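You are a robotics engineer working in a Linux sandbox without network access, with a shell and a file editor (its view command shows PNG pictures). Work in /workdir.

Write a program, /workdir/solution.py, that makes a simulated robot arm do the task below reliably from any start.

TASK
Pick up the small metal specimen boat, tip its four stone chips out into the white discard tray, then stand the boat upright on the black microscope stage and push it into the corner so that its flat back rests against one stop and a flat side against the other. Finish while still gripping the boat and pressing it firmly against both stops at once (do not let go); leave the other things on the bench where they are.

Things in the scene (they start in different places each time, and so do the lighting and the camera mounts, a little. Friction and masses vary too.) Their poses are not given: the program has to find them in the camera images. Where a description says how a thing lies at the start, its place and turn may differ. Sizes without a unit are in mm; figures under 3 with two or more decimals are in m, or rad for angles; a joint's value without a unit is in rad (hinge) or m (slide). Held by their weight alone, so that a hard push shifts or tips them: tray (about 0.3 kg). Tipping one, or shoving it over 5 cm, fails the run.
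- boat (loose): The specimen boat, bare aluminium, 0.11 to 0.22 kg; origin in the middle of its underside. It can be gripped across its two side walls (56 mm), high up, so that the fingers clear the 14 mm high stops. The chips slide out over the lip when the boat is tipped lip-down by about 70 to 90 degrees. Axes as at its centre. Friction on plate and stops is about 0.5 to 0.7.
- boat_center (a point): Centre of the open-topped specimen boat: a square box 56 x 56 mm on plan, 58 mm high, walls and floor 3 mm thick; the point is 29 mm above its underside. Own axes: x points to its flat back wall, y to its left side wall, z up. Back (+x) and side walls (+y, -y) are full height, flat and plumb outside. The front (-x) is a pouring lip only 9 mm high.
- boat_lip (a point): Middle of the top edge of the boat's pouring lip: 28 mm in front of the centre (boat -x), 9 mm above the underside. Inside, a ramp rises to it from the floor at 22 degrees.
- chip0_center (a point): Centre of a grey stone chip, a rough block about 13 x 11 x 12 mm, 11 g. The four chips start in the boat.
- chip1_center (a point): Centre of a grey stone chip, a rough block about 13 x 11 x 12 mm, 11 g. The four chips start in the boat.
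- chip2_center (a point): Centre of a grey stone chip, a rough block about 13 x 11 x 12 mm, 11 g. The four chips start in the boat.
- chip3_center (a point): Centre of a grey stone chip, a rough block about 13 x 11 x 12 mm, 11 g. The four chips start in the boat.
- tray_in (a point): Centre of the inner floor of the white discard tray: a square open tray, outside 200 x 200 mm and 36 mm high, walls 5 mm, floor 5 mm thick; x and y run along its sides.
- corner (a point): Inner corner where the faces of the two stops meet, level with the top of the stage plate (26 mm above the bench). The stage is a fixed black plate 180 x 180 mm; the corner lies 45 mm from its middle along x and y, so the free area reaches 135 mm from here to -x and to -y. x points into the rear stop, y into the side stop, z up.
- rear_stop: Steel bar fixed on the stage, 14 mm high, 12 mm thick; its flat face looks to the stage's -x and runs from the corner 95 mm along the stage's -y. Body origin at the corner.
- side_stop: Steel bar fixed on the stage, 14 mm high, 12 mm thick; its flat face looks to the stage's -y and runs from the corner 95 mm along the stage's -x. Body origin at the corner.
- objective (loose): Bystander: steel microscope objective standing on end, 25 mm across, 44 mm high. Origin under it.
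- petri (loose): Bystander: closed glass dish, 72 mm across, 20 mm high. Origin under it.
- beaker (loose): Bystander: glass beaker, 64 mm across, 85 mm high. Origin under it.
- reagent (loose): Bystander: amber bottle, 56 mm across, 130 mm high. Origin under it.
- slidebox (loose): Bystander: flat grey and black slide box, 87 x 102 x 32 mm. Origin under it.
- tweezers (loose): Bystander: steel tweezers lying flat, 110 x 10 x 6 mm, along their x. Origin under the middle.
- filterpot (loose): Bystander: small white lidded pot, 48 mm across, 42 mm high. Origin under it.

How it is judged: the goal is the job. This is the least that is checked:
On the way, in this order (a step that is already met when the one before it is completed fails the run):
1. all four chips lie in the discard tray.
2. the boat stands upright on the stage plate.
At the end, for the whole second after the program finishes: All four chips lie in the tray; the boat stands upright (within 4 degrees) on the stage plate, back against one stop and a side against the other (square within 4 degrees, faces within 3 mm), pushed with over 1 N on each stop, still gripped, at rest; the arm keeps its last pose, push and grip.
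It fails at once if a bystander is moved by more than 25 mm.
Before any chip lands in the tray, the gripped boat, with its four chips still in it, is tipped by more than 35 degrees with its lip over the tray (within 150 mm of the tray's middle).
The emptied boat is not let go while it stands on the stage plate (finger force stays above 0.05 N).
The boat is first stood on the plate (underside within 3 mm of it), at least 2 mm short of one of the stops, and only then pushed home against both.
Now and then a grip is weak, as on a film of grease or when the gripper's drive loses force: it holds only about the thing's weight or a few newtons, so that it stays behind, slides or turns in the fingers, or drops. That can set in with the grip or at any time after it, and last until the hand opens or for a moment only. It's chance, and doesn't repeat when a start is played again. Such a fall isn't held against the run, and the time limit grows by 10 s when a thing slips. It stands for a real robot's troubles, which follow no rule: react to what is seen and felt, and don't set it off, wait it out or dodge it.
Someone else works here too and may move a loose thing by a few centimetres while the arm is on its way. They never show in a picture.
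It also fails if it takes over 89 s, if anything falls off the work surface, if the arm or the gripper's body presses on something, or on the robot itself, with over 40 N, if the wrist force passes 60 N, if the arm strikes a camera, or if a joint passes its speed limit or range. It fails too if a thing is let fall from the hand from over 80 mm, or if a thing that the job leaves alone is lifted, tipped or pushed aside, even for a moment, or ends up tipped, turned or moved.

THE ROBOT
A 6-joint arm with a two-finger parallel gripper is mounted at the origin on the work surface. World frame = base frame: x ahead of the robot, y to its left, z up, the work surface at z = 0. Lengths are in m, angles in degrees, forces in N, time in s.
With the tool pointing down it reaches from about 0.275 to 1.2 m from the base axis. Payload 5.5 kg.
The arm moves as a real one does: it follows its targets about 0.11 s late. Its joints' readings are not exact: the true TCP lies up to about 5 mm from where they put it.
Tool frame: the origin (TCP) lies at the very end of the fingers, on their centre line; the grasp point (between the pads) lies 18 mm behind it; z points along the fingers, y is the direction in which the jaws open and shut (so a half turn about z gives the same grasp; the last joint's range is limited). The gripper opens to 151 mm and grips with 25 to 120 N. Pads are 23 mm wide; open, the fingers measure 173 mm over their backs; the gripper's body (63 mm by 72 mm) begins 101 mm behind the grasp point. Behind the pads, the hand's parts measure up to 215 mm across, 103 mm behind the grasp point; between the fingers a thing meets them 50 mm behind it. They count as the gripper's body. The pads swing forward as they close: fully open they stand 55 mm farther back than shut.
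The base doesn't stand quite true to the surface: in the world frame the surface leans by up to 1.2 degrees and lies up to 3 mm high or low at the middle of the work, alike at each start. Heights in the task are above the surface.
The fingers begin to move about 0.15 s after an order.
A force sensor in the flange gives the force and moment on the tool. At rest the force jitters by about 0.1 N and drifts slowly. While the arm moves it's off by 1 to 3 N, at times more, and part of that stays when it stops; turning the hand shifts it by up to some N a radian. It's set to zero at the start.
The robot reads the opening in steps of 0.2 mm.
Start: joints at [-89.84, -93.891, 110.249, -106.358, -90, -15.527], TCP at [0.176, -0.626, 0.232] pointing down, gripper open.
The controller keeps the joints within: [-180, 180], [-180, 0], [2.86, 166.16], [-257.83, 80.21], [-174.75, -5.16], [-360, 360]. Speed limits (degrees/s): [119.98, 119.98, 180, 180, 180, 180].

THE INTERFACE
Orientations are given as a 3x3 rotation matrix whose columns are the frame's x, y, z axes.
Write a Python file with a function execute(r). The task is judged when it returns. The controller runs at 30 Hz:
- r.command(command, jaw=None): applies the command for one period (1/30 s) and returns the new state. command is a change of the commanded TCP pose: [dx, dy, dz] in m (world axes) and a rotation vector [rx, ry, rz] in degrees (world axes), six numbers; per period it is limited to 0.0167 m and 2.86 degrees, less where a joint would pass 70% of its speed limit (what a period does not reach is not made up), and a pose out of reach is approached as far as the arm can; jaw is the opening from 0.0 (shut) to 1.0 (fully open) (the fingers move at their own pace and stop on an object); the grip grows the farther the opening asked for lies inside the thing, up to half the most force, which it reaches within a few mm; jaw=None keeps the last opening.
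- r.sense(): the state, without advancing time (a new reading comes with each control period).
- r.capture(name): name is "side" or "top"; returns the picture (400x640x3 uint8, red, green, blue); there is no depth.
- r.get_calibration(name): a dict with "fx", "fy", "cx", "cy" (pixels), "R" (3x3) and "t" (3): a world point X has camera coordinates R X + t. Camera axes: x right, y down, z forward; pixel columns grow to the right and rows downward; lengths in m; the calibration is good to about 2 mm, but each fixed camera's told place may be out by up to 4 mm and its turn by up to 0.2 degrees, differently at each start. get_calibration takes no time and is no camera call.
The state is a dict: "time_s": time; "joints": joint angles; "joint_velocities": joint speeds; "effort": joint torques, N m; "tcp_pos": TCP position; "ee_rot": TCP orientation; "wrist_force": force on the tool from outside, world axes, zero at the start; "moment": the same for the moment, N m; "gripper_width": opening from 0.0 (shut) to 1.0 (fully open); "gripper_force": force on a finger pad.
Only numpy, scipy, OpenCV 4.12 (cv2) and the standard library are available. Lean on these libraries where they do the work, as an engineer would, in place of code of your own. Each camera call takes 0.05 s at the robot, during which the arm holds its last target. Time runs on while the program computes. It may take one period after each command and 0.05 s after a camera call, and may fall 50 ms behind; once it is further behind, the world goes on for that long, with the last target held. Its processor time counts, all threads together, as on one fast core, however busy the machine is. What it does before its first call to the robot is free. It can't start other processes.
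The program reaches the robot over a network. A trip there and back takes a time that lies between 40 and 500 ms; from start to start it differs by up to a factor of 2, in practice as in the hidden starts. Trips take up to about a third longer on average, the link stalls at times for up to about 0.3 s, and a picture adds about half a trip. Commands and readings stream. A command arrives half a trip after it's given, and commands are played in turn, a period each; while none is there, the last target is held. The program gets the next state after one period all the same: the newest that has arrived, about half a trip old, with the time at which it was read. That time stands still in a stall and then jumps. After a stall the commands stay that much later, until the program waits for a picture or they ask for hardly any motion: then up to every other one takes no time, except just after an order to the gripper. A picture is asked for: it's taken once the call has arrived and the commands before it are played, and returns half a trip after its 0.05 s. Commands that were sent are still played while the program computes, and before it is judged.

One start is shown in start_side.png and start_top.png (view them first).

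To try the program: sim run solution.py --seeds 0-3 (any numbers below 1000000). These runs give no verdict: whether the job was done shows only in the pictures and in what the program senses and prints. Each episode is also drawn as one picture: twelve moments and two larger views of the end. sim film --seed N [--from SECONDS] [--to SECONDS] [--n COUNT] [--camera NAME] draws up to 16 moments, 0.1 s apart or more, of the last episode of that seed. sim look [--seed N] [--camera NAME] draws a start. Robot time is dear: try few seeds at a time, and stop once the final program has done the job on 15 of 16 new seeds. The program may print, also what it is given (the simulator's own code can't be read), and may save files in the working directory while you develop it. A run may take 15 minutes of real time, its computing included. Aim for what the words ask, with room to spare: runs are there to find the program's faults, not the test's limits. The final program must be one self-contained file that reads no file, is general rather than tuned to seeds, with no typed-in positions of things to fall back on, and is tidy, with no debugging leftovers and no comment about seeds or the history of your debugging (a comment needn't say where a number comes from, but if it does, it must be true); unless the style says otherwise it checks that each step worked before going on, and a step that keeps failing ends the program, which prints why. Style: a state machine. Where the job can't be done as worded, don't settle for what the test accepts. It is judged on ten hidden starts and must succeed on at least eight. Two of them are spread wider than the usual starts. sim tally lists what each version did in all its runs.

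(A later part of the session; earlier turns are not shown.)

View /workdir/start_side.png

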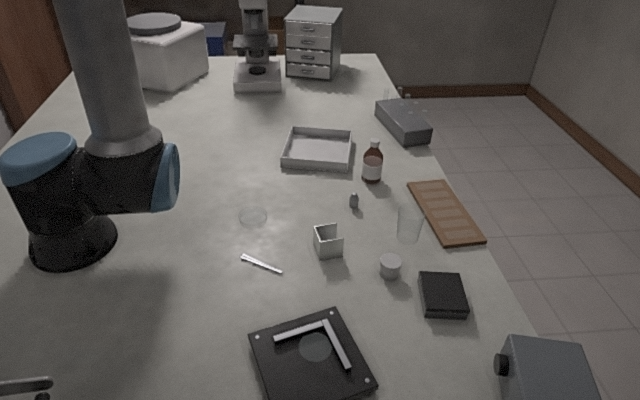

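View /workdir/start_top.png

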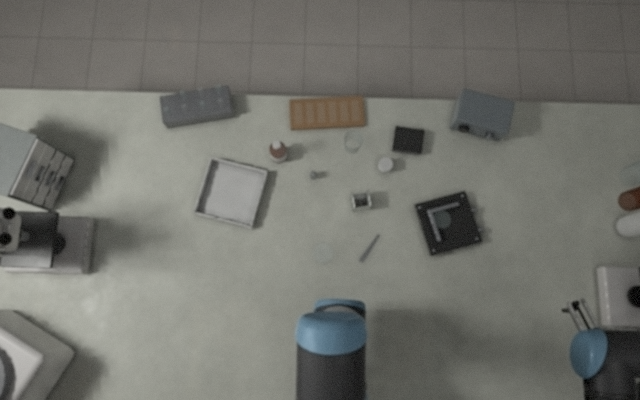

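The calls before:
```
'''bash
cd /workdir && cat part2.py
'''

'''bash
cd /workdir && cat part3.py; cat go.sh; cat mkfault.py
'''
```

```text


# ---------------------------------------------------------------- the arm's geometry

D1, A2, A3, D4, D5, D6, TOOL = 0.1807, 0.6127, 0.57155, 0.17415, 0.11985, 0.11655, 0.2825  # UR10e and gripper
JOINT_LOW = np.array([-170, -170, 15, -245, -157, -350]) * DEG
JOINT_HIGH = np.array([170, -10, 160, 68, -23, 350]) * DEG
JOINT_SPEED = np.array([70, 70, 105, 105, 105, 105]) * DEG
MAX_OPENING, BOAT_WIDTH = 151 * MM, 56 * MM


class Posture:
    """Joint angles and links for a row of TCP poses, with elbow and wrist up as at the start."""

    def __init__(self, p, R):
        x, y, z = R[..., 0], R[..., 1], R[..., 2]
        wrist2 = p - (TOOL + D6) * z
        radius = np.maximum(np.hypot(wrist2[:, 0], wrist2[:, 1]), D4)
        q1 = np.arctan2(wrist2[:, 1], wrist2[:, 0]) - np.arcsin(D4 / radius)
        out, across = np.c_[np.cos(q1), np.sin(q1), 0 * q1], np.c_[-np.sin(q1), np.cos(q1), 0 * q1]
        axis5 = np.cross(z, across)
        axis5 /= np.linalg.norm(axis5, axis=1, keepdims=True) + 1e-12
        wrist1 = wrist2 - D5 * axis5
        reach, rise = (wrist1 * out).sum(1), wrist1[:, 2] - D1
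        q3 = np.arccos(np.clip((reach ** 2 + rise ** 2 - A2 ** 2 - A3 ** 2) / (2 * A2 * A3), -1, 1))
        q2 = -np.arctan2(rise, reach) - np.arctan2(A3 * np.sin(q3), A2 + A3 * np.cos(q3))
        q4 = -np.arctan2(axis5[:, 2], (axis5 * out).sum(1)) - np.pi / 2 - q2 - q3
        q5 = -np.arccos(np.clip((z * across).sum(1), -1, 1))
        q6 = np.unwrap(np.arctan2(-(x * across).sum(1), -(y * across).sum(1)))
        self.q = np.c_[q1, q2, q3, q4, q5, q6]
        elbow = D1 * UP + A2 * (np.cos(q2)[:, None] * out - np.sin(q2)[:, None] * UP)
        self.forearm = (elbow + 0.039 * across, wrist1 - 0.135 * across)
        self.wrist = np.stack([wrist1, wrist2, wrist2 + D6 / 2 * z, wrist2 + D6 * z])
        self.links = [(D1 * UP + 0.176 * across, elbow + 0.176 * across), self.forearm, (self.forearm[1], wrist1),
                      (wrist1, wrist2), (wrist2, self.wrist[-1])]


def distance_to_segment(pts, a, b):
    along = np.clip(((pts - a) * (b - a)).sum(-1) / ((b - a) ** 2).sum(-1), 0, 1)
    return np.linalg.norm(pts - a - along[..., None] * (b - a), axis=-1)


def pad_retreat(opening):
    """How far the finger ends stand behind the TCP: they swing on 80 mm links."""
    return 0.08 - np.sqrt(0.08 ** 2 - (opening / 2) ** 2)


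def hand_boxes(opening):
    """Body, pads, knuckles and links as boxes in the tool frame."""
    w, end = opening / 2 / MM, -pad_retreat(opening) / MM
    boxes = [((-32, -43, -285), (32, 43, -119))]
    for s in (1, -1):
        for half_x, inner, outer, back, front in ((12, w, w + 11, end - 38, end),
                                                  (22, w, w + 33, end - 72, end - 38),
                                                  (22, w / 2, w + 22, -130, end - 72)):
            boxes.append(((-half_x, min(s * inner, s * outer), back), (half_x, max(s * inner, s * outer), front)))
    return np.array(boxes) * MM


@lru_cache
def hand_points(opening):
    boxes = hand_boxes(opening)
    counts = [(3, 3, 5)] + [(3, 2, 3)] * (len(boxes) - 1)
    return np.array([p for (low, high), n in zip(boxes, counts) for p in product(*map(np.linspace, low, high, n))])


class Screen:
    """The arm and the hand as something in a camera's way."""

    def __init__(self, tcp, opening):
        self.to_tool, self.boxes = tcp.inv(), hand_boxes(opening)
        self.balls = np.vstack([np.linspace(a[0], b[0], int(np.linalg.norm(b - a) / 0.05) + 2)
                                for a, b in Posture(tcp.p[None], tcp.R[None]).links])

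    def lets_through(self, pts, eye):
        past_arm = (distance_to_segment(self.balls[:, None], pts, eye) > 0.07).all(0)
        return past_arm & unblocked(self.to_tool.apply(pts), self.to_tool.apply(eye), self.boxes)


BOAT_POINTS = np.array(list(product((-1, -0.5, 0, 0.5, 1), (-1, -0.5, 0, 0.5, 1), (-1, 1)))) * BOAT_HALF
STOPS = [(Wire([], [], half, top=40, spacing=1), Pose(np.r_[centre, 0] * MM))
         for centre, half in (((51, 3.5), (6, 53.5)), ((3.5, 51), (53.5, 6)))]


def make_grip(lean, flip=0, pad=PAD_ON_BOAT):
    """The TCP in the boat's frame: pads at `pad` on the side walls, the hand leaning over the back wall."""
    pads = Pose(pad, rot("y", lean) @ rot("x", np.pi) @ rot("z", flip * np.pi))
    return pads @ Pose([0, 0, 18 * MM + pad_retreat(BOAT_WIDTH)])


def distance_to_things(things, pts):
    """Distance from each point to the nearest of the things, the boat apart."""
    nearest = np.full(pts.shape[:-1], np.inf)
    solids = [t for t in things if t.model is not BOAT]
    solids += [Thing(model, t.pose @ place) for t in things if t.model is STAGE for model, place in STOPS]
    for thing in solids:
        local = thing.pose.inv().apply(pts)
        plan, above = thing.model.plan_distance(local), local[..., 2] - thing.model.top
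        if thing.model is TRAY:  # only its walls
            plan = np.abs(plan + 2.5 * MM) - 2.5 * MM
        d = np.hypot(np.maximum(plan, 0), np.maximum(above, 0)) + np.minimum(np.maximum(plan, above), 0)
        nearest = np.minimum(nearest, d)
    return nearest


class Path:
    """A way through poses of the boat (held, or as if held) and, through `grip`, of the TCP.

    If `q6`, the last joint's angle at the start, is given, the first leg turns the long way round
    where the short way would wind that joint up.
    """

    def __init__(self, poses, grip, steps=7, q6=None):
        self.poses, self.grip = poses, grip
        self.turns = np.array([a.turn_to(b) for a, b in zip(poses, poses[1:])])
        self.u = np.linspace(0, len(self.turns), steps * len(self.turns) + 1)
        self.solve(q6 or 0)
        angle = np.linalg.norm(self.turns[0])
        if q6 is not None and abs(self.q[-1, 5]) > 250 * DEG and angle > 20 * DEG:
            self.turns[0] *= 1 - 2 * np.pi / angle
            self.solve(q6)

    def solve(self, q6):
        self.boat, self.tcp = self.at(self.u)
        self.posture = Posture(*self.tcp)
        self.q = self.posture.q
        self.q[:, 5] += 2 * np.pi * np.round((q6 - self.q[0, 5]) / (2 * np.pi))

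    def at(self, u):
        """(positions, rotations) of the boat and of the TCP; u counts the legs."""
        leg = np.minimum(u.astype(int), len(self.turns) - 1)
        share = (u - leg)[:, None]
        ps, Rs = np.array([x.p for x in self.poses]), np.array([x.R for x in self.poses])
        p = ps[leg] + share * (ps[leg + 1] - ps[leg])
        R = Rotation.from_rotvec(share * self.turns[leg]).as_matrix() @ Rs[leg]
        return (p, R), (p + R @ self.grip.p, R @ self.grip.R)

    def durations(self, speed, turn_rate):
        """Least time for each interval of u."""
        R = self.tcp[1]
        angle = np.arccos(np.clip(((R[1:] * R[:-1]).sum((1, 2)) - 1) / 2, -1, 1))
        return np.max([np.linalg.norm(np.diff(self.tcp[0], axis=0), axis=1) / speed, angle / turn_rate,
                       (np.abs(np.diff(self.q, axis=0)) / JOINT_SPEED).max(1)], axis=0) + 1e-6

    def points(self, opening, with_boat=False):
        frames = [(self.tcp, hand_points(opening))] + [(self.boat, BOAT_POINTS)] * with_boat
        return np.concatenate([p[:, None] + local @ R.transpose(0, 2, 1) for (p, R), local in frames], axis=1)

    def clearance(self, things, opening=BOAT_WIDTH, with_boat=False):
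        """Least room between the hand (and boat) and the things, and round the wrist; -1 past a joint's range."""
        if (self.q < JOINT_LOW).any() or (self.q > JOINT_HIGH).any():
            return -1.0
        things, wrist = list(things), self.posture.wrist
        body = self.tcp[0] - np.linspace(0.1, TOOL + D6 / 2, 5)[:, None, None] * self.tcp[1][..., 2]
        return min(distance_to_things(things, self.points(opening, with_boat)).min(),
                   distance_to_things(things, wrist).min() - 0.08,
                   (wrist[..., 2] - bench_z(wrist)).min() - 0.11,
                   np.linalg.norm(wrist - D1 * UP, axis=-1).min() - 0.29,
                   distance_to_segment(body, *self.posture.forearm).min() - 0.11)

    def strain(self):
        """A cost for slow ways and for bending the wrist or the elbow far."""
        wrist, elbow = np.abs(self.q[:, 4] + np.pi / 2).max() - 45 * DEG, self.q[:, 2].max() - 140 * DEG
        return self.durations(0.3, 70 * DEG).sum() + 4 * (max(0, wrist) + max(0, elbow))


# ---------------------------------------------------------------- moving

PERIOD = 1 / 30
FIRM_GRIP = 45  # finger force; a sound grip reads a little over 60
KNOCK = 15      # change of the wrist force within a third of a second
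LAG = 0.22      # from a command to the reading that shows it done, about


class Arm:
    """Keeps the commanded pose, plays paths and watches the wrist force and the grip."""

    def __init__(self, robot):
        self.robot, self.state = robot, robot.sense()
        self.target, self.opening = self.tcp, MAX_OPENING
        self.least_grip = None  # while set, a lower finger force or a lost boat is Trouble
        self.fresh = True       # false while the link stalls

    @property
    def tcp(self):
        return Pose(self.state["tcp_pos"], self.state["ee_rot"])

    @property
    def force(self):
        return np.array(self.state["wrist_force"])

    @property
    def width(self):
        return self.state["gripper_width"] * MAX_OPENING

    @property
    def finger_force(self):
        return self.state["gripper_force"]

    @property
    def q6(self):
        return self.state["joints"][5] * DEG

    def has_boat(self):
        return self.opening < BOAT_WIDTH and abs(self.width - BOAT_WIDTH) < 3 * MM

    def step(self, target=None):
        target = target or self.target
        change = np.r_[target.p - self.target.p, self.target.turn_to(target) / DEG]
        before = self.state["time_s"]
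        self.state = self.robot.command(change.tolist(), self.opening / MAX_OPENING)
        self.target, self.fresh = target, self.state["time_s"] > before
        if self.least_grip is not None and (not self.has_boat() or self.finger_force < self.least_grip):
            raise Trouble(f"finger force fell to {self.finger_force:.0f} N at {self.width / MM:.1f} mm")

    def mean_force(self, readings):
        forces = []
        while len(forces) < readings:
            self.step()
            forces += [self.force] * self.fresh
        return np.mean(forces, axis=0)

    def settle(self):
        for _ in range(60):
            self.step()
            off, turn = np.linalg.norm(self.tcp.p - self.target.p), np.linalg.norm(self.tcp.turn_to(self.target))
            if off < 0.4 * MM and turn < 0.1 * DEG:
                return
        self.target = self.tcp
        if off > 2 * MM or turn > 0.5 * DEG:
            raise Trouble(f"the arm stays {off / MM:.1f} mm and {turn / DEG:.1f} degrees off its target")

    def follow(self, path, speed=0.35, turn_rate=75 * DEG, ramp=0.45, knock=KNOCK):
        """Play a path, its speed and corners smoothed over `ramp` seconds; back off from a knock."""
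        times = np.r_[0, np.cumsum(path.durations(speed, turn_rate))]
        window = np.hanning(round(ramp / PERIOD) + 2)[1:-1]
        ticks = np.arange(-len(window) // 2, times[-1] / PERIOD + len(window) // 2 + 2) * PERIOD
        ps, Rs = (convolve1d(x, window / window.sum(), axis=0, mode="nearest")
                  for x in path.at(np.interp(ticks, times, path.u))[0])
        trail, forces = [self.target], [self.force]
        for p, R in zip(ps, Rotation.from_matrix(Rs).as_matrix()):
            self.step(Pose(p, R) @ path.grip)
            trail.append(self.target)
            forces.append(self.force)
            if np.linalg.norm(forces[-1] - forces[-10:][0]) > knock:
                for pose in trail[:-16:-1]:
                    self.step(pose)
                raise Trouble("the hand ran into something")
        self.settle()

    def move(self, goals, grip, **how):
        self.follow(Path([self.target @ grip.inv(), *goals], grip), **how)

    def open_jaws(self, opening):
        self.least_grip, self.opening = None, opening
        for _ in range(60):
            self.step()
            if abs(self.width - opening) < 2 * MM:
                return
        raise Trouble("the fingers do not open")

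    def close_jaws(self):
        """Close gently, so that the first finger slides the boat to the middle, and then squeeze."""
        for opening in np.arange(self.opening, BOAT_WIDTH - 10 * MM, -2 * MM):
            self.opening = opening
            self.step()
        self.mean_force(9)

    def creep(self, lead, speed):
        """The next step at `speed`. Contacts are very stiff, so the target's `lead` on the arm is bounded."""
        return np.clip(speed * LAG - lead, 0, speed * PERIOD)

    def feel_down(self, reach, speed):
        """Creep down until something pushes back; True if that happened within `reach`."""
        zero, floor = self.mean_force(4)[2], self.target.p[2] - reach
        while self.tcp.p[2] > floor:
            self.step(self.target.moved(-UP * self.creep(self.tcp.p[2] - self.target.p[2], speed)))
            if self.force[2] - zero > 2.5:
                self.step(self.target.moved(UP * (self.tcp.p[2] - self.target.p[2])))
                return True
        return False
```

```text


# ---------------------------------------------------------------- planning

HOVER = 50 * MM                      # of the open hand above its grip
GUARDED = 22 * MM                    # the last part of a way down, which is felt
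HIGH = 125 * MM                      # of the boat's centre where even a dangling boat clears the tray
SHORT_OF_STOPS = 20 * MM             # where the boat is first stood
LEANS = np.array([35, 25, 15, 50, -45]) * DEG
POUR_GAPS = np.array([20, 32, 45]) * MM  # between the tipping boat and the tray's floor
POUR = ((0, -25), (20, -25), (40, -25), (55, -22), (70, 5), (85, 32), (97, 42))  # tilt, lip from the tray's middle
BLOCKED = 1e3                        # cost of a way that cannot be taken


def lowest(pose):
    """How far the boat's lowest corner lies below its centre."""
    return BOAT_HALF @ np.abs(pose.R.T @ LEAN[:, 2])


def raised(pose, height):
    return pose.moved(UP * max(0, height + lowest(pose) - pose.height))


def penalty(room, enough):
    return BLOCKED if room < 2 * MM else 20 * max(0, 1 - room / enough) ** 2


def cheapest(options):
    return min(options, key=lambda option: option[0])


def pour_poses(tray, yaw, gap):
    """The boat tipping lip-down, low over the tray's floor; it draws back meanwhile to spread the chips."""
    poses = []
    for tilt, lip_x in POUR:
        tipped = Pose(R=rot("y", -tilt * DEG))
        lip = tipped.apply([-28 * MM, 0, -20 * MM])
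        height = TRAY_FLOOR + gap + BOAT_HALF @ np.abs(tipped.R[2])
        poses.append(on_bench(tray.p, yaw) @ tipped.moved([lip_x * MM - lip[0], 0, height]))
    return poses


def plan_pour(things, start, grip, gaps=POUR_GAPS):
    """(cost, poses) of the best heading and height to pour at."""
    options = []
    for yaw, gap in product(np.arange(0, 360, 20) * DEG, gaps):
        path = Path(pour_poses(things[TRAY].pose, yaw, gap), grip, steps=1)
        turns = sum(np.linalg.norm(path.poses[0].turn_to(pose)) for pose in (start, things[STAGE].pose))
        cost = penalty(path.clearance(things.values()), 25 * MM) + path.strain() + 0.6 * turns + gap / (10 * MM)
        options.append((cost, path.poses))
    return cheapest(options)


def plan_stand(things, grip):
    """(cost, pose) to stand the boat in: its back to the rear stop or, if that is cramped, to the side stop."""
    others, options = [t for t in things.values() if t.model is not STAGE], []
    for facing in (0, 1):
        first, home = (things[STAGE].pose @ Pose([at, at, PLATE_TOP + BOAT_HALF[2]], rot("z", facing * np.pi / 2))
                       for at in (CORNER - BOAT_HALF[0] - SHORT_OF_STOPS, CORNER - BOAT_HALF[0]))
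        path = Path([first.moved(UP * 40 * MM), first, home], grip, steps=2)
        options.append((penalty(path.clearance(others), 25 * MM) + path.strain() + facing, first))
    return cheapest(options)


def plan_grip(things, poured):
    """(cost, lean, pad, opening) of the grip with most room for the fingers and for the rest of the job."""
    boat, options = things[BOAT].pose, []
    for lean in LEANS:
        if options and cheapest(options)[0] < 8:
            break
        later = min(100, plan_stand(things, make_grip(lean))[0])
        later += 0 if poured else min(100, plan_pour(things, boat, make_grip(lean))[0])
        for spare, aside, along in product((18, 13, 10, 7), (0, 7, -7), (0, 8, -9)):
            opening = BOAT_WIDTH + 2 * (spare + abs(aside)) * MM
            pad = PAD_ON_BOAT + np.array([along, aside, 0]) * MM
            path = Path([boat.moved(UP * HOVER), boat], make_grip(lean, pad=pad), steps=2)
            room = min(path.clearance(things.values(), w) for w in np.linspace(opening, BOAT_WIDTH, 3))
            shut = path.points(BOAT_WIDTH)
            too_low = (shut[..., 2] - bench_z(shut)).min() < FLAT_THINGS
            cost = penalty(room, 16 * MM) + penalty(spare * MM, 16 * MM) + (abs(aside) + abs(along)) / 8 + 10 * too_low
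            options.append((later + cost, lean, pad, opening))
            if cost == 0:
                break
    return cheapest(options)


def plan_carry(things, start, goal, grip, q6):
    """The lowest way that clears everything: a boat that slips then has least far to fall."""
    options = []
    for height in np.array([60, 100, 150]) * MM:
        path = Path([raised(start, height), raised(goal, height)], grip, 24, q6)
        options.append((penalty(path.clearance(things.values(), with_boat=True), 14 * MM), path))
        if options[-1][0] == 0:
            break
    return cheapest(options)


def plan_put_down(things, bare_view, boat, grip, on_stage):
    """Poses that lead to a near, bare place on the bench where the boat can be gripped anew.

    Off the stage the boat only moves along the jaws and turns, for even weak fingers can drag it so.
    """
    stage = things[STAGE].pose
    if on_stage:
        away = boat.R[:, 1] * -np.sign(boat.R[:, 1] @ (stage.R[:, 0] + stage.R[:, 1]))
        boat = boat.moved(25 * MM * away)
    shifts = along_bench(grid(0.3, 0.02))
    spots = on_bench(boat.p).p + shifts
    fit = (spots[:, :2] > WORK_LOW).all(1) & (spots[:, :2] < WORK_HIGH - 0.05).all(1)
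    for thing in things.values():
        if thing.model is not BOAT:
            fit &= thing.plan_distance(spots) > 70 * MM
    if on_stage:
        fit &= ((shifts @ stage.R)[:, :2] < 5 * MM).all(1)
    costs = np.linalg.norm(shifts, axis=1) + 3 * clutter(bare_view, spots)
    others = [t for t in things.values() if t.model is not STAGE]
    for i, choice in product(np.flatnonzero(fit)[np.argsort(costs[fit])][:30], range(1 + on_stage)):
        yaw = boat.yaw
        if on_stage:  # the hand should rather lean away from the side camera than hide the boat
            heading = np.arctan2(shifts[i, 1], shifts[i, 0])
            yaw = sorted(heading + np.array([1, -1]) * np.pi / 2, key=lambda a: -np.cos(a - np.pi / 4))[choice]
        way = [on_bench(spots[i], yaw, BOAT_HALF[2])]
        room = Path([way[0].moved(UP * HOVER), way[0]], grip, steps=2).clearance(things.values(), 92 * MM)
        if on_stage:
            way = [boat, on_bench(boat.p, yaw, boat.height), on_bench(spots[i], yaw, boat.height)] + way
            room = min(room, Path(way, grip).clearance(others, with_boat=True))
        if room > 12 * MM:
            return way
    raise Trouble("no free place to put the boat down")


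def plan_lookout(cameras, place, tcp):
    """A pose for the empty hand, near `tcp`, from which it hides little of `place` from the cameras."""
    area, options = on_bench(place.p).p + along_bench(grid(0.08, 0.04)), []
    for offset, flip in product(grid(0.24, 0.08), (0, 1)):
        goal = on_bench(place.p[:2] + offset, place.yaw, 0.2) @ make_grip(0, flip)
        if (goal.p[:2] > WORK_LOW + [0.15, 0.1]).all() and (goal.p[:2] < WORK_HIGH - [0, 0.1]).all():
            screen = Screen(goal, MAX_OPENING)
            hidden = [1 - screen.lets_through(area, c.pose.p).mean() for c in cameras]
            options.append((np.dot(hidden, [4, 1]) + np.linalg.norm(offset) + np.linalg.norm(tcp.turn_to(goal)), goal))
    return cheapest(options)[1]


def fit_tilt(tilts, heights):
    """The tilt at which the underside lies flat, from the heights at which the rocked boat touches."""
    flat, pivot_off = (g.ravel() for g in np.meshgrid(np.arange(-25, 25, 0.1) * DEG, np.arange(-12, 13) * MM))
    rest = heights - BOAT_HALF[0] * np.abs(np.sin(tilts - flat[:, None])) - pivot_off[:, None] * tilts
    misfit = rest.var(1) / (0.1 * MM) ** 2 + (pivot_off / (5 * MM)) ** 2 + (flat / (20 * DEG)) ** 2
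    return flat[misfit.argmin()]


# ---------------------------------------------------------------- the job

PUSH = np.array([10.0, 10.0, -3.0])  # along the stage's axes: on the rear stop, the side stop and the plate
GUIDE = np.array([3.0, 3.0, -1.5])   # the same while the boat still slides
SLIP_DOWN, SLIP_TURN = 10 * MM, 8 * DEG  # more than this in the fingers calls for a new grip
TRIES = 4


class Job:
    """The state machine. Each state is a method that does one step, checks it and returns the next state.

    survey > approach > aim > grasp > lift > carry_to_tray > pour > inspect > carry_to_stage > check_chips
    > stand > push > confirm. Trouble leads to take_stock, and from there on to approach, inspect, stand,
    put_down, leave_in_tray or look_for_boat.
    """

    def __init__(self, robot):
        self.robot, self.arm = robot, Arm(robot)
        self.cameras = self.things = self.bare_view = self.empty_tray = None
        self.grip, self.opening = make_grip(0), MAX_OPENING
        self.pour_way = self.spot = self.zero = None
        self.boat_is = None  # while it is out of the hand: "seen" at its noted pose, "put" there, or "lost"
        self.poured = self.fell = self.dangling = self.on_stage = self.grip_doubted = False
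        self.pours_begun = self.pours_done = 0
        self.setbacks = Counter()

    def run(self):
        state = self.survey
        while state:
            self.say(state.__name__)
            try:
                state = state()
            except Trouble as trouble:
                self.say(f"{state.__name__} failed: {trouble}")
                self.setbacks[state.__name__] += 1
                if self.setbacks[state.__name__] >= TRIES:
                    self.say(f"GIVING UP: {state.__name__} failed {TRIES} times")
                    return
                self.grip_doubted |= isinstance(trouble, WeakGrip)
                state = self.take_stock

    # helpers

    def say(self, text):
        print(f"{self.arm.state['time_s']:5.1f} s  {text}")

    def look(self, cameras=2, frames=1):
        """Views from the side camera and, for cameras=2, from the top one."""
        return [View(c, [self.robot.capture(c.name) for _ in range(frames)]) for c in self.cameras[:cameras]]

    @property
    def screen(self):
        return Screen(self.arm.tcp, self.arm.width)

    @property
    def held(self):
        """The boat's pose, going by the arm's target."""
        return self.arm.target @ self.grip.inv()

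    def can_see(self, model, views):
        return any(Outline(v, model, self.things[model].pose, self.screen).share > 0.3 for v in views)

    def has_moved(self, model, views, reach):
        """Check on a thing that someone may have shifted, and note its new pose."""
        thing, screen = self.things[model], self.screen
        if not self.can_see(model, views):
            return False
        here, _ = search(views, model, [thing.pose], along_bench(grid(3 * MM, MM)), screen)
        score, pose = find_near(views, model, thing.pose, reach, np.arange(-35, 36, 5) * DEG, screen)
        if model is BOAT and score < GOOD_FIT:
            raise Trouble(f"the boat is not under the hand (fit {score:.2f})")
        shift, turn = np.linalg.norm(pose.p - thing.pose.p), np.linalg.norm(thing.pose.turn_to(pose))
        if score < max(GOOD_FIT, here + 0.05) or (shift < 3 * MM and turn < 6 * DEG):
            return False
        self.say(f"  the {'boat' if model is BOAT else 'tray'} is {shift / MM:.0f} mm from where it was")
        self.setbacks["shifts"] += 1
        thing.pose = pose
        if self.setbacks["shifts"] > 2 * TRIES:
            raise Trouble("things are never where they were seen")
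        return True

    def carry(self, goal, level=False):
        start = self.held.moved(UP * max(0, goal.height - self.held.height) * level)
        cost, path = plan_carry(self.things, start, goal, self.grip, self.arm.q6)
        if cost >= BLOCKED:
            raise Trouble("no clear way to carry the boat")
        if path.poses[0].p[2] - self.held.p[2] > 0.1 * MM:
            self.arm.move(path.poses[:1], self.grip, speed=0.12, ramp=0.35)
        self.arm.follow(path, speed=0.25 if self.poured else 0.18, ramp=0.6)

    def let_go(self, where):
        self.arm.open_jaws(self.opening)
        self.things[BOAT].pose, self.boat_is, self.fell = where, "put", False

    def right_boat(self):
        """Bring a tipped boat upright, rising as it turns."""
        boat = self.held
        if boat.R[2, 2] < np.cos(3 * DEG):
            upright = on_bench(boat.p, boat.yaw, max(boat.height + 15 * MM, HIGH))
            self.arm.move([raised(boat, boat.height - lowest(boat) + 6 * MM), upright], self.grip)

    def touch_plate(self, tilt, start, reach, speed):
        """Rock the boat by `tilt` and feel down from `start`; returns how far above the plate it touches."""
        underside = Pose([0, 0, -BOAT_HALF[2]])
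        pose = self.spot @ underside @ Pose(R=rot("y", tilt)) @ underside.inv()
        self.arm.move([pose.moved(UP * start)], self.grip, speed=0.1, turn_rate=25 * DEG, ramp=0.3, knock=25)
        self.zero = self.arm.mean_force(3)
        if not self.arm.feel_down(reach, speed):
            raise WeakGrip("the plate does not push back through the grip")
        return self.held.p[2] - pose.p[2]

    # states

    def survey(self):
        self.cameras = [Camera(name, self.robot.get_calibration(name), blur)
                        for name, blur in (("side", 0.6), ("top", 1.0))]
        views = self.look(frames=2)
        self.things, (self.bare_view, _) = find_things(views)
        self.empty_tray = [dark_spots(v, self.things[TRAY].pose) for v in views]
        self.boat_is = "seen"
        return self.approach

    def approach(self):
        boat = self.things[BOAT].pose
        cost, lean, pad, self.opening = plan_grip(self.things, self.poured)
        if cost >= BLOCKED:
            raise Trouble("no room for the fingers round the boat")
        self.grip = min((make_grip(lean, flip, pad) for flip in (0, 1)),
                        key=lambda grip: np.linalg.norm(self.arm.target.turn_to(boat @ grip)))
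        self.say(f"  lean {lean / DEG:.0f} degrees, opening {self.opening / MM:.0f} mm")
        self.arm.opening = self.opening
        high = boat.moved(UP * 0.15)
        if self.held.p[2] < high.p[2]:
            self.arm.move([self.held.moved(UP * (high.p[2] - self.held.p[2]))], self.grip)
        self.arm.follow(Path([self.held, high, boat.moved(UP * HOVER)], self.grip, 12, self.arm.q6))
        return self.aim

    def aim(self):
        """Look again from just above the boat."""
        views = self.look()
        was_put = self.boat_is == "put"
        if was_put and not self.can_see(BOAT, views[:1]):
            return self.look_for_boat
        self.boat_is = "lost"
        tray_moved = self.has_moved(TRAY, views, 60 * MM)
        tray_near = self.things[TRAY].plan_distance(self.things[BOAT].pose.p) < 0.1
        if self.has_moved(BOAT, views[:1], 8 * MM if was_put else 70 * MM) or (tray_moved and tray_near):
            self.boat_is = "seen"
            return self.approach
        return self.grasp

    def grasp(self):
        felt = 32 * MM if self.fell else 0  # a fallen boat may lean on a chip or a rim
        self.arm.move([self.things[BOAT].pose.moved(UP * felt)], self.grip, speed=0.06)
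        if felt and self.arm.feel_down(felt - 2 * MM, 8 * MM):
            raise Trouble("a finger has landed on something")
        self.arm.close_jaws()
        self.grip.p[1] = 0  # the fingers have centred the boat
        self.grip_doubted = False
        if not self.arm.has_boat() or self.arm.finger_force < FIRM_GRIP:
            found = f"{self.arm.finger_force:.0f} N at {self.arm.width / MM:.1f} mm"
            if self.arm.has_boat():
                self.let_go(self.held)
            raise Trouble(f"no firm grip: {found}")
        self.arm.least_grip = FIRM_GRIP
        return self.lift

    def lift(self):
        """Lift a little and see that the boat comes along; if not, lower it and let go."""
        rest, rise = self.held, 16 * MM
        _, seen = find_near(self.look(1), BOAT, rest, 8 * MM, screen=self.screen)
        try:
            self.arm.move([rest.moved(UP * rise)], self.grip, speed=0.05, knock=np.inf)
            lags = np.arange(-4 * MM, rise + 3 * MM, MM)
            due = seen.moved(UP * rise)
            scores = agreement([Outline(self.look(1)[0], BOAT, due, self.screen)], due, -lags[:, None] * UP)
            # Shadows and the tray's rim can mimic a boat left standing, so the picture may object only once.
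            if scores.max() > scores[lags < 5 * MM].max() + 0.08 and not self.setbacks["left behind"]:
                self.setbacks["left behind"] += 1
                raise Trouble(f"the boat stays {lags[scores.argmax()] / MM:.0f} mm behind")
        except Trouble:
            if self.arm.has_boat():
                self.arm.least_grip = None
                if not self.arm.feel_down(self.held.p[2] - rest.p[2] + 2 * MM, 7 * MM):
                    self.say("  back down without feeling the bench")
                self.let_go(rest)
            raise
        self.right_boat()
        if not self.poured:
            return self.carry_to_tray
        return self.inspect if self.fell else self.carry_to_stage

    def carry_to_tray(self):
        gaps = POUR_GAPS[1:] if self.pours_begun else POUR_GAPS  # chips may lie in the tray
        cost, self.pour_way = plan_pour(self.things, self.held, self.grip, gaps)
        if cost >= BLOCKED:
            raise WeakGrip("this grip leaves no room to pour")
        self.carry(self.pour_way[0])
        if self.has_moved(TRAY, self.look(), 60 * MM):
            return self.carry_to_tray
        return self.pour

    def pour(self):
        self.pours_begun += 1
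        self.arm.move(self.pour_way[:1], self.grip, speed=0.1, ramp=0.35)
        self.arm.move(self.pour_way[1:], self.grip, turn_rate=40 * DEG)
        self.arm.mean_force(10)
        self.right_boat()
        self.poured = True
        self.pours_done += 1
        return self.inspect

    def inspect(self):
        """Show the boat's side to the side camera, to see whether it has slid or turned in the fingers."""
        between = (self.things[TRAY].pose.p + self.things[STAGE].pose.p) / 2
        stands = [on_bench(between + [dx, 0, 0], yaw * DEG, HIGH) for yaw in (20, 160) for dx in (0, -0.08)]
        ways = ((plan_carry(self.things, self.held, s, self.grip, self.arm.q6), s) for s in stands)
        _, stand = cheapest((cost + 30 * path.poses[1].height + path.strain() + 5 * abs(s.yaw), s)
                            for (cost, path), s in ways)
        self.carry(stand, level=True)
        score, seen = find_in_hand(self.look(1, frames=2)[0], self.held, self.screen)
        down = (self.held.apply(PAD_ON_BOAT) - seen.apply(PAD_ON_BOAT))[2]
        turn = self.held.turn_to(seen) @ seen.R[:, 1]
        self.say(f"  the boat sits {down / MM:.0f} mm low and {turn / DEG:.0f} degrees turned (fit {score:.2f})")
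        if score > GOOD_FIT and (down > SLIP_DOWN or abs(turn) > SLIP_TURN):
            self.grip = seen.inv() @ self.arm.target
            self.dangling = abs(turn) > 2 * SLIP_TURN
            self.poured = self.poured and not self.dangling
            raise WeakGrip("the boat has slipped in the fingers")
        return self.carry_to_stage if self.poured else self.carry_to_tray

    def carry_to_stage(self):
        cost, self.spot = plan_stand(self.things, self.grip)
        if cost >= BLOCKED:
            raise WeakGrip("this grip leaves no room at the stage")
        self.carry(self.spot)
        return self.check_chips

    def check_chips(self):
        views = self.look(frames=2)
        self.has_moved(TRAY, views, 60 * MM)
        tray = self.things[TRAY].pose
        top_sees = self.screen.lets_through(tray.apply(TRAY_FLOOR_POINTS[::13]), views[1].camera.pose.p).mean() > 0.9
        chips = count_chips(dark_spots(views[int(top_sees)], tray), self.empty_tray[int(top_sees)])
        self.say(f"  about {chips:.1f} chips in the tray")
        if chips < (3.0 if self.pours_done < 2 else 2.4):  # a heap counts short, but two pours leave none behind
            self.poured = False
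            raise Trouble("chips are missing from the tray")
        return self.stand

    def stand(self):
        """Touch the plate with the front and the back edge in turn, and stand the boat flat between them."""
        tilts = [2.5 * DEG]
        start = min(GUARDED, self.held.p[2] - self.spot.p[2] + 4 * MM)
        self.on_stage = True
        heights = [self.touch_plate(tilts[0], start, start + 7 * MM, 7 * MM)]
        if heights[0] > 13 * MM:
            raise WeakGrip(f"the boat touches {heights[0] / MM:.0f} mm early")
        flat = -np.inf
        while not min(tilts) + DEG < flat < max(tilts) - DEG:
            if len(tilts) > 4:
                raise WeakGrip("the boat does not lie flat on the plate at any tilt")
            tilt = min(tilts) - 5 * DEG if flat < np.mean(tilts) else max(tilts) + 5 * DEG
            rise = 1.25 * BOAT_HALF[0] * abs(tilt - tilts[-1]) + 0.5 * MM
            heights.append(self.touch_plate(tilt, heights[-1] + rise, 2 * rise + 2 * MM, 5 * MM))
            tilts.append(tilt)
            flat = fit_tilt(np.array(tilts), np.array(heights))
        height = self.touch_plate(flat, min(heights) + 1.5 * MM, 7 * MM, 4 * MM)
        self.say(f"  flat at {flat / DEG:.1f} degrees, {height / MM:.1f} mm above the plate as seen")
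        if height > min(heights) + 0.7 * MM:
            raise Trouble("the boat stands no lower than it did on an edge")
        self.grip = self.spot.inv() @ self.arm.target
        return self.push

    def push(self):
        """Slide towards both stops; each axis changes from creeping to holding a force once it touches."""
        arm, axes, start = self.arm, self.things[STAGE].pose.R, self.arm.target.p
        touching, steady = np.array([False, False, True]), 0
        limit = np.array([SHORT_OF_STOPS + 16 * MM] * 2 + [3 * MM])
        for _ in range(round(16 / PERIOD)):
            push, travel = (self.zero - arm.force) @ axes, (arm.tcp.p - start) @ axes
            lead = (arm.target.p - arm.tcp.p) @ axes
            if (np.abs(travel) > limit).any():
                kind = Trouble if touching.all() and not self.setbacks["push"] else WeakGrip
                raise kind(f"the fingers slide on the boat, pushing with {push.round(1)} N")
            met = ~touching & (push > 5.5)
            limit[met] = travel[met] + 2.5 * MM
            touching |= met
            error = (PUSH if touching.all() else GUIDE) - push
            step = np.where(touching, np.clip(error, -12, 12) * 0.0035 * MM * arm.fresh, arm.creep(lead, 4.5 * MM))
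            step[met] = -lead[met]
            arm.step(arm.target.moved(axes @ step))
            steady = steady + arm.fresh if touching.all() and np.abs(error).max() < 2 else 0
            if steady > 8:
                self.say(f"  home after {travel[0] / MM:.1f} and {travel[1] / MM:.1f} mm")
                if travel[:2].min() < 3 * MM:
                    raise Trouble("the boat was blocked before it had slid")
                return self.confirm
        raise WeakGrip(f"the push does not build up: {push.round(1)} N")

    def confirm(self):
        """Hold still and see that the push and the grip last."""
        self.arm.mean_force(8)
        push = (self.zero - self.arm.mean_force(6)) @ self.things[STAGE].pose.R
        if push[:2].min() < 0.6 * PUSH[0]:
            raise Trouble(f"the push fades to {push.round(1)} N")
        self.say(f"DONE: {push[0]:.1f} N on the rear stop, {push[1]:.1f} N on the side stop, "
                 f"{-push[2]:.1f} N on the plate, grip {self.arm.finger_force:.0f} N")
        return None

    def take_stock(self):
        """Come to rest after trouble and pick the way on from what the fingers feel."""
        arm = self.arm
        arm.least_grip = None
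        arm.mean_force(10)
        if not self.things:
            return self.survey
        if not arm.has_boat():
            return self.look_for_boat if self.boat_is == "lost" else self.approach
        weak = self.grip_doubted or arm.finger_force < FIRM_GRIP
        arm.least_grip = 0 if weak else FIRM_GRIP
        if self.on_stage:
            back = self.spot.moved(UP * (self.held.p[2] - self.spot.p[2] + 2 * MM))
            arm.move([Pose(back.p, self.held.R)], self.grip, speed=0.03, knock=np.inf)
            return self.put_down if weak else self.stand
        if arm.finger_force < FIRM_GRIP and self.things[TRAY].plan_distance(self.held.p) < -50 * MM:
            return self.leave_in_tray
        self.right_boat()
        return self.put_down if weak else self.inspect

    def leave_in_tray(self):
        """Weak fingers would drop the boat on its way out of the tray: lower it as it is and let go."""
        self.arm.least_grip = None
        self.arm.feel_down(self.held.height - lowest(self.held) - TRAY_FLOOR, 8 * MM)
        self.arm.open_jaws(self.opening)
        return self.look_for_boat

    def put_down(self):
        """Stand the boat on the bench, never on the stage, and let go, in order to grip it anew."""
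        *drag, spot = plan_put_down(self.things, self.bare_view, self.held, self.grip, self.on_stage)
        if self.on_stage:
            self.arm.move(drag, self.grip, speed=0.1, ramp=0.3)
            self.on_stage = False
        else:
            self.carry(spot)
        felt = 2 * GUARDED if self.dangling else GUARDED
        self.arm.move([spot.moved(UP * felt)], self.grip, speed=0.1)
        if not self.arm.feel_down(felt + 7 * MM, 7 * MM):
            self.say("  down without feeling the bench")
        self.let_go(spot)
        if self.dangling:
            self.dangling, self.boat_is = False, "lost"
            return self.look_for_boat
        return self.approach

    def look_for_boat(self):
        """Take the empty hand out of the cameras' way and find the boat where it was lost."""
        lost_at, self.on_stage = self.held, False
        self.arm.open_jaws(self.opening)
        self.arm.move([lost_at.moved(UP * max(0.01, 0.17 - lost_at.height))], self.grip, speed=0.25, knock=np.inf)
        self.arm.move([plan_lookout(self.cameras, lost_at, self.arm.target)], Pose())
        views = self.look(frames=2)
        self.has_moved(TRAY, views, 60 * MM)
        score, pose = find_fallen_boat(views, self.things, lost_at, self.screen)
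        if score < GOOD_FIT:
            raise Trouble(f"the boat is not to be seen where it was lost (fit {score:.2f})")
        self.say(f"  found {np.linalg.norm((pose.p - lost_at.p)[:2]) / MM:.0f} mm away, "
                 f"tipped by {np.arcsin(np.clip(pose.R[2, 0], -1, 1)) / DEG:.0f} degrees (fit {score:.2f})")
        self.fell |= self.boat_is == "lost"
        self.things[BOAT].pose, self.boat_is = pose, "seen"
        if pose.R[2, 0] > 0.7 and self.things[TRAY].plan_distance(pose.p) < 0:
            self.poured = True  # it lies on its open front in the tray
        return self.approach


def execute(r):
    Job(r).run()
#!/bin/bash
cd /workdir; cat part1.py part2.py part3.py > solution.py; cat solution.py ${2:-harness.py} > dev.py
sim run dev.py --seeds $1 > last.log; cat last.log >> all.log; cat last.log
python3 - <<'P'
import re,os
for b in re.split(r'(?m)^(?=seed \d+:)',open('last.log').read()):
    m=re.match(r'seed (\d+):',b);k=re.search(r'KEY (\S+)',b)
    if m and k and os.path.exists('runs/k%s.pkl'%k[1]): os.replace('runs/k%s.pkl'%k[1],'runs/seed%s.pkl'%m[1])
P
import sys,pickle
F={}
for a in sys.argv[1:]:
    s,*f=a.split(':'); F['%.5f'%abs(pickle.load(open('data/seed%s.pkl'%s,'rb'))['cside']['t'][0])]=(f[0],float(f[1]),f[2],float(f[3]) if len(f)>3 else 0)
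open('harness2.py','w').write(open('harness.py').read()+'''
_F=%r
_cur={'state':None,'n':0}
_say=Job.say
def _say2(self,text):
    if ' ' not in text: _cur.update(state=text,n=0)
    _say(self,text)
Job.say=_say2
_cmd=_Rec.command
def _cmd2(s,c,jaw=None):
    if not hasattr(s,'f'): s.f=_F.get('%%.5f'%%abs(s.r.get_calibration('side')['t'][0])); s.on=None; s.j=55.6/151; s.st=None
    _cur['n']+=1
    if s.f and s.on is None and _cur['state']==s.f[0] and _cur['n']>=s.f[1]*30: s.on=0; print('   INJECT',s.f,s.r.sense()['time_s'])
    fake=False
    if s.on is not None and s.on>=0:
        s.on+=1
        if jaw>.4 or (s.f[2]=='drop' and s.on>16): s.on=-1
        elif s.f[2]=='drop': jaw=60/151
        else:
            if s.on>10: s.j+=np.clip(s.st['gripper_force']-s.f[3],-3,6)*0.004/151
            jaw=s.j; fake=s.f[2]=='grease'
            if s.st['gripper_force']<.01 and s.st['gripper_width']*151<54.5: jaw=46/151; s.on=-1
            elif s.st['gripper_force']<.01 and s.on>10: s.j-=.1/151
    s.st=_cmd(s,c,jaw); st=dict(s.st)
    if fake: st['gripper_force']=63.
    return st
_Rec.command=_cmd2
'''%F)
```

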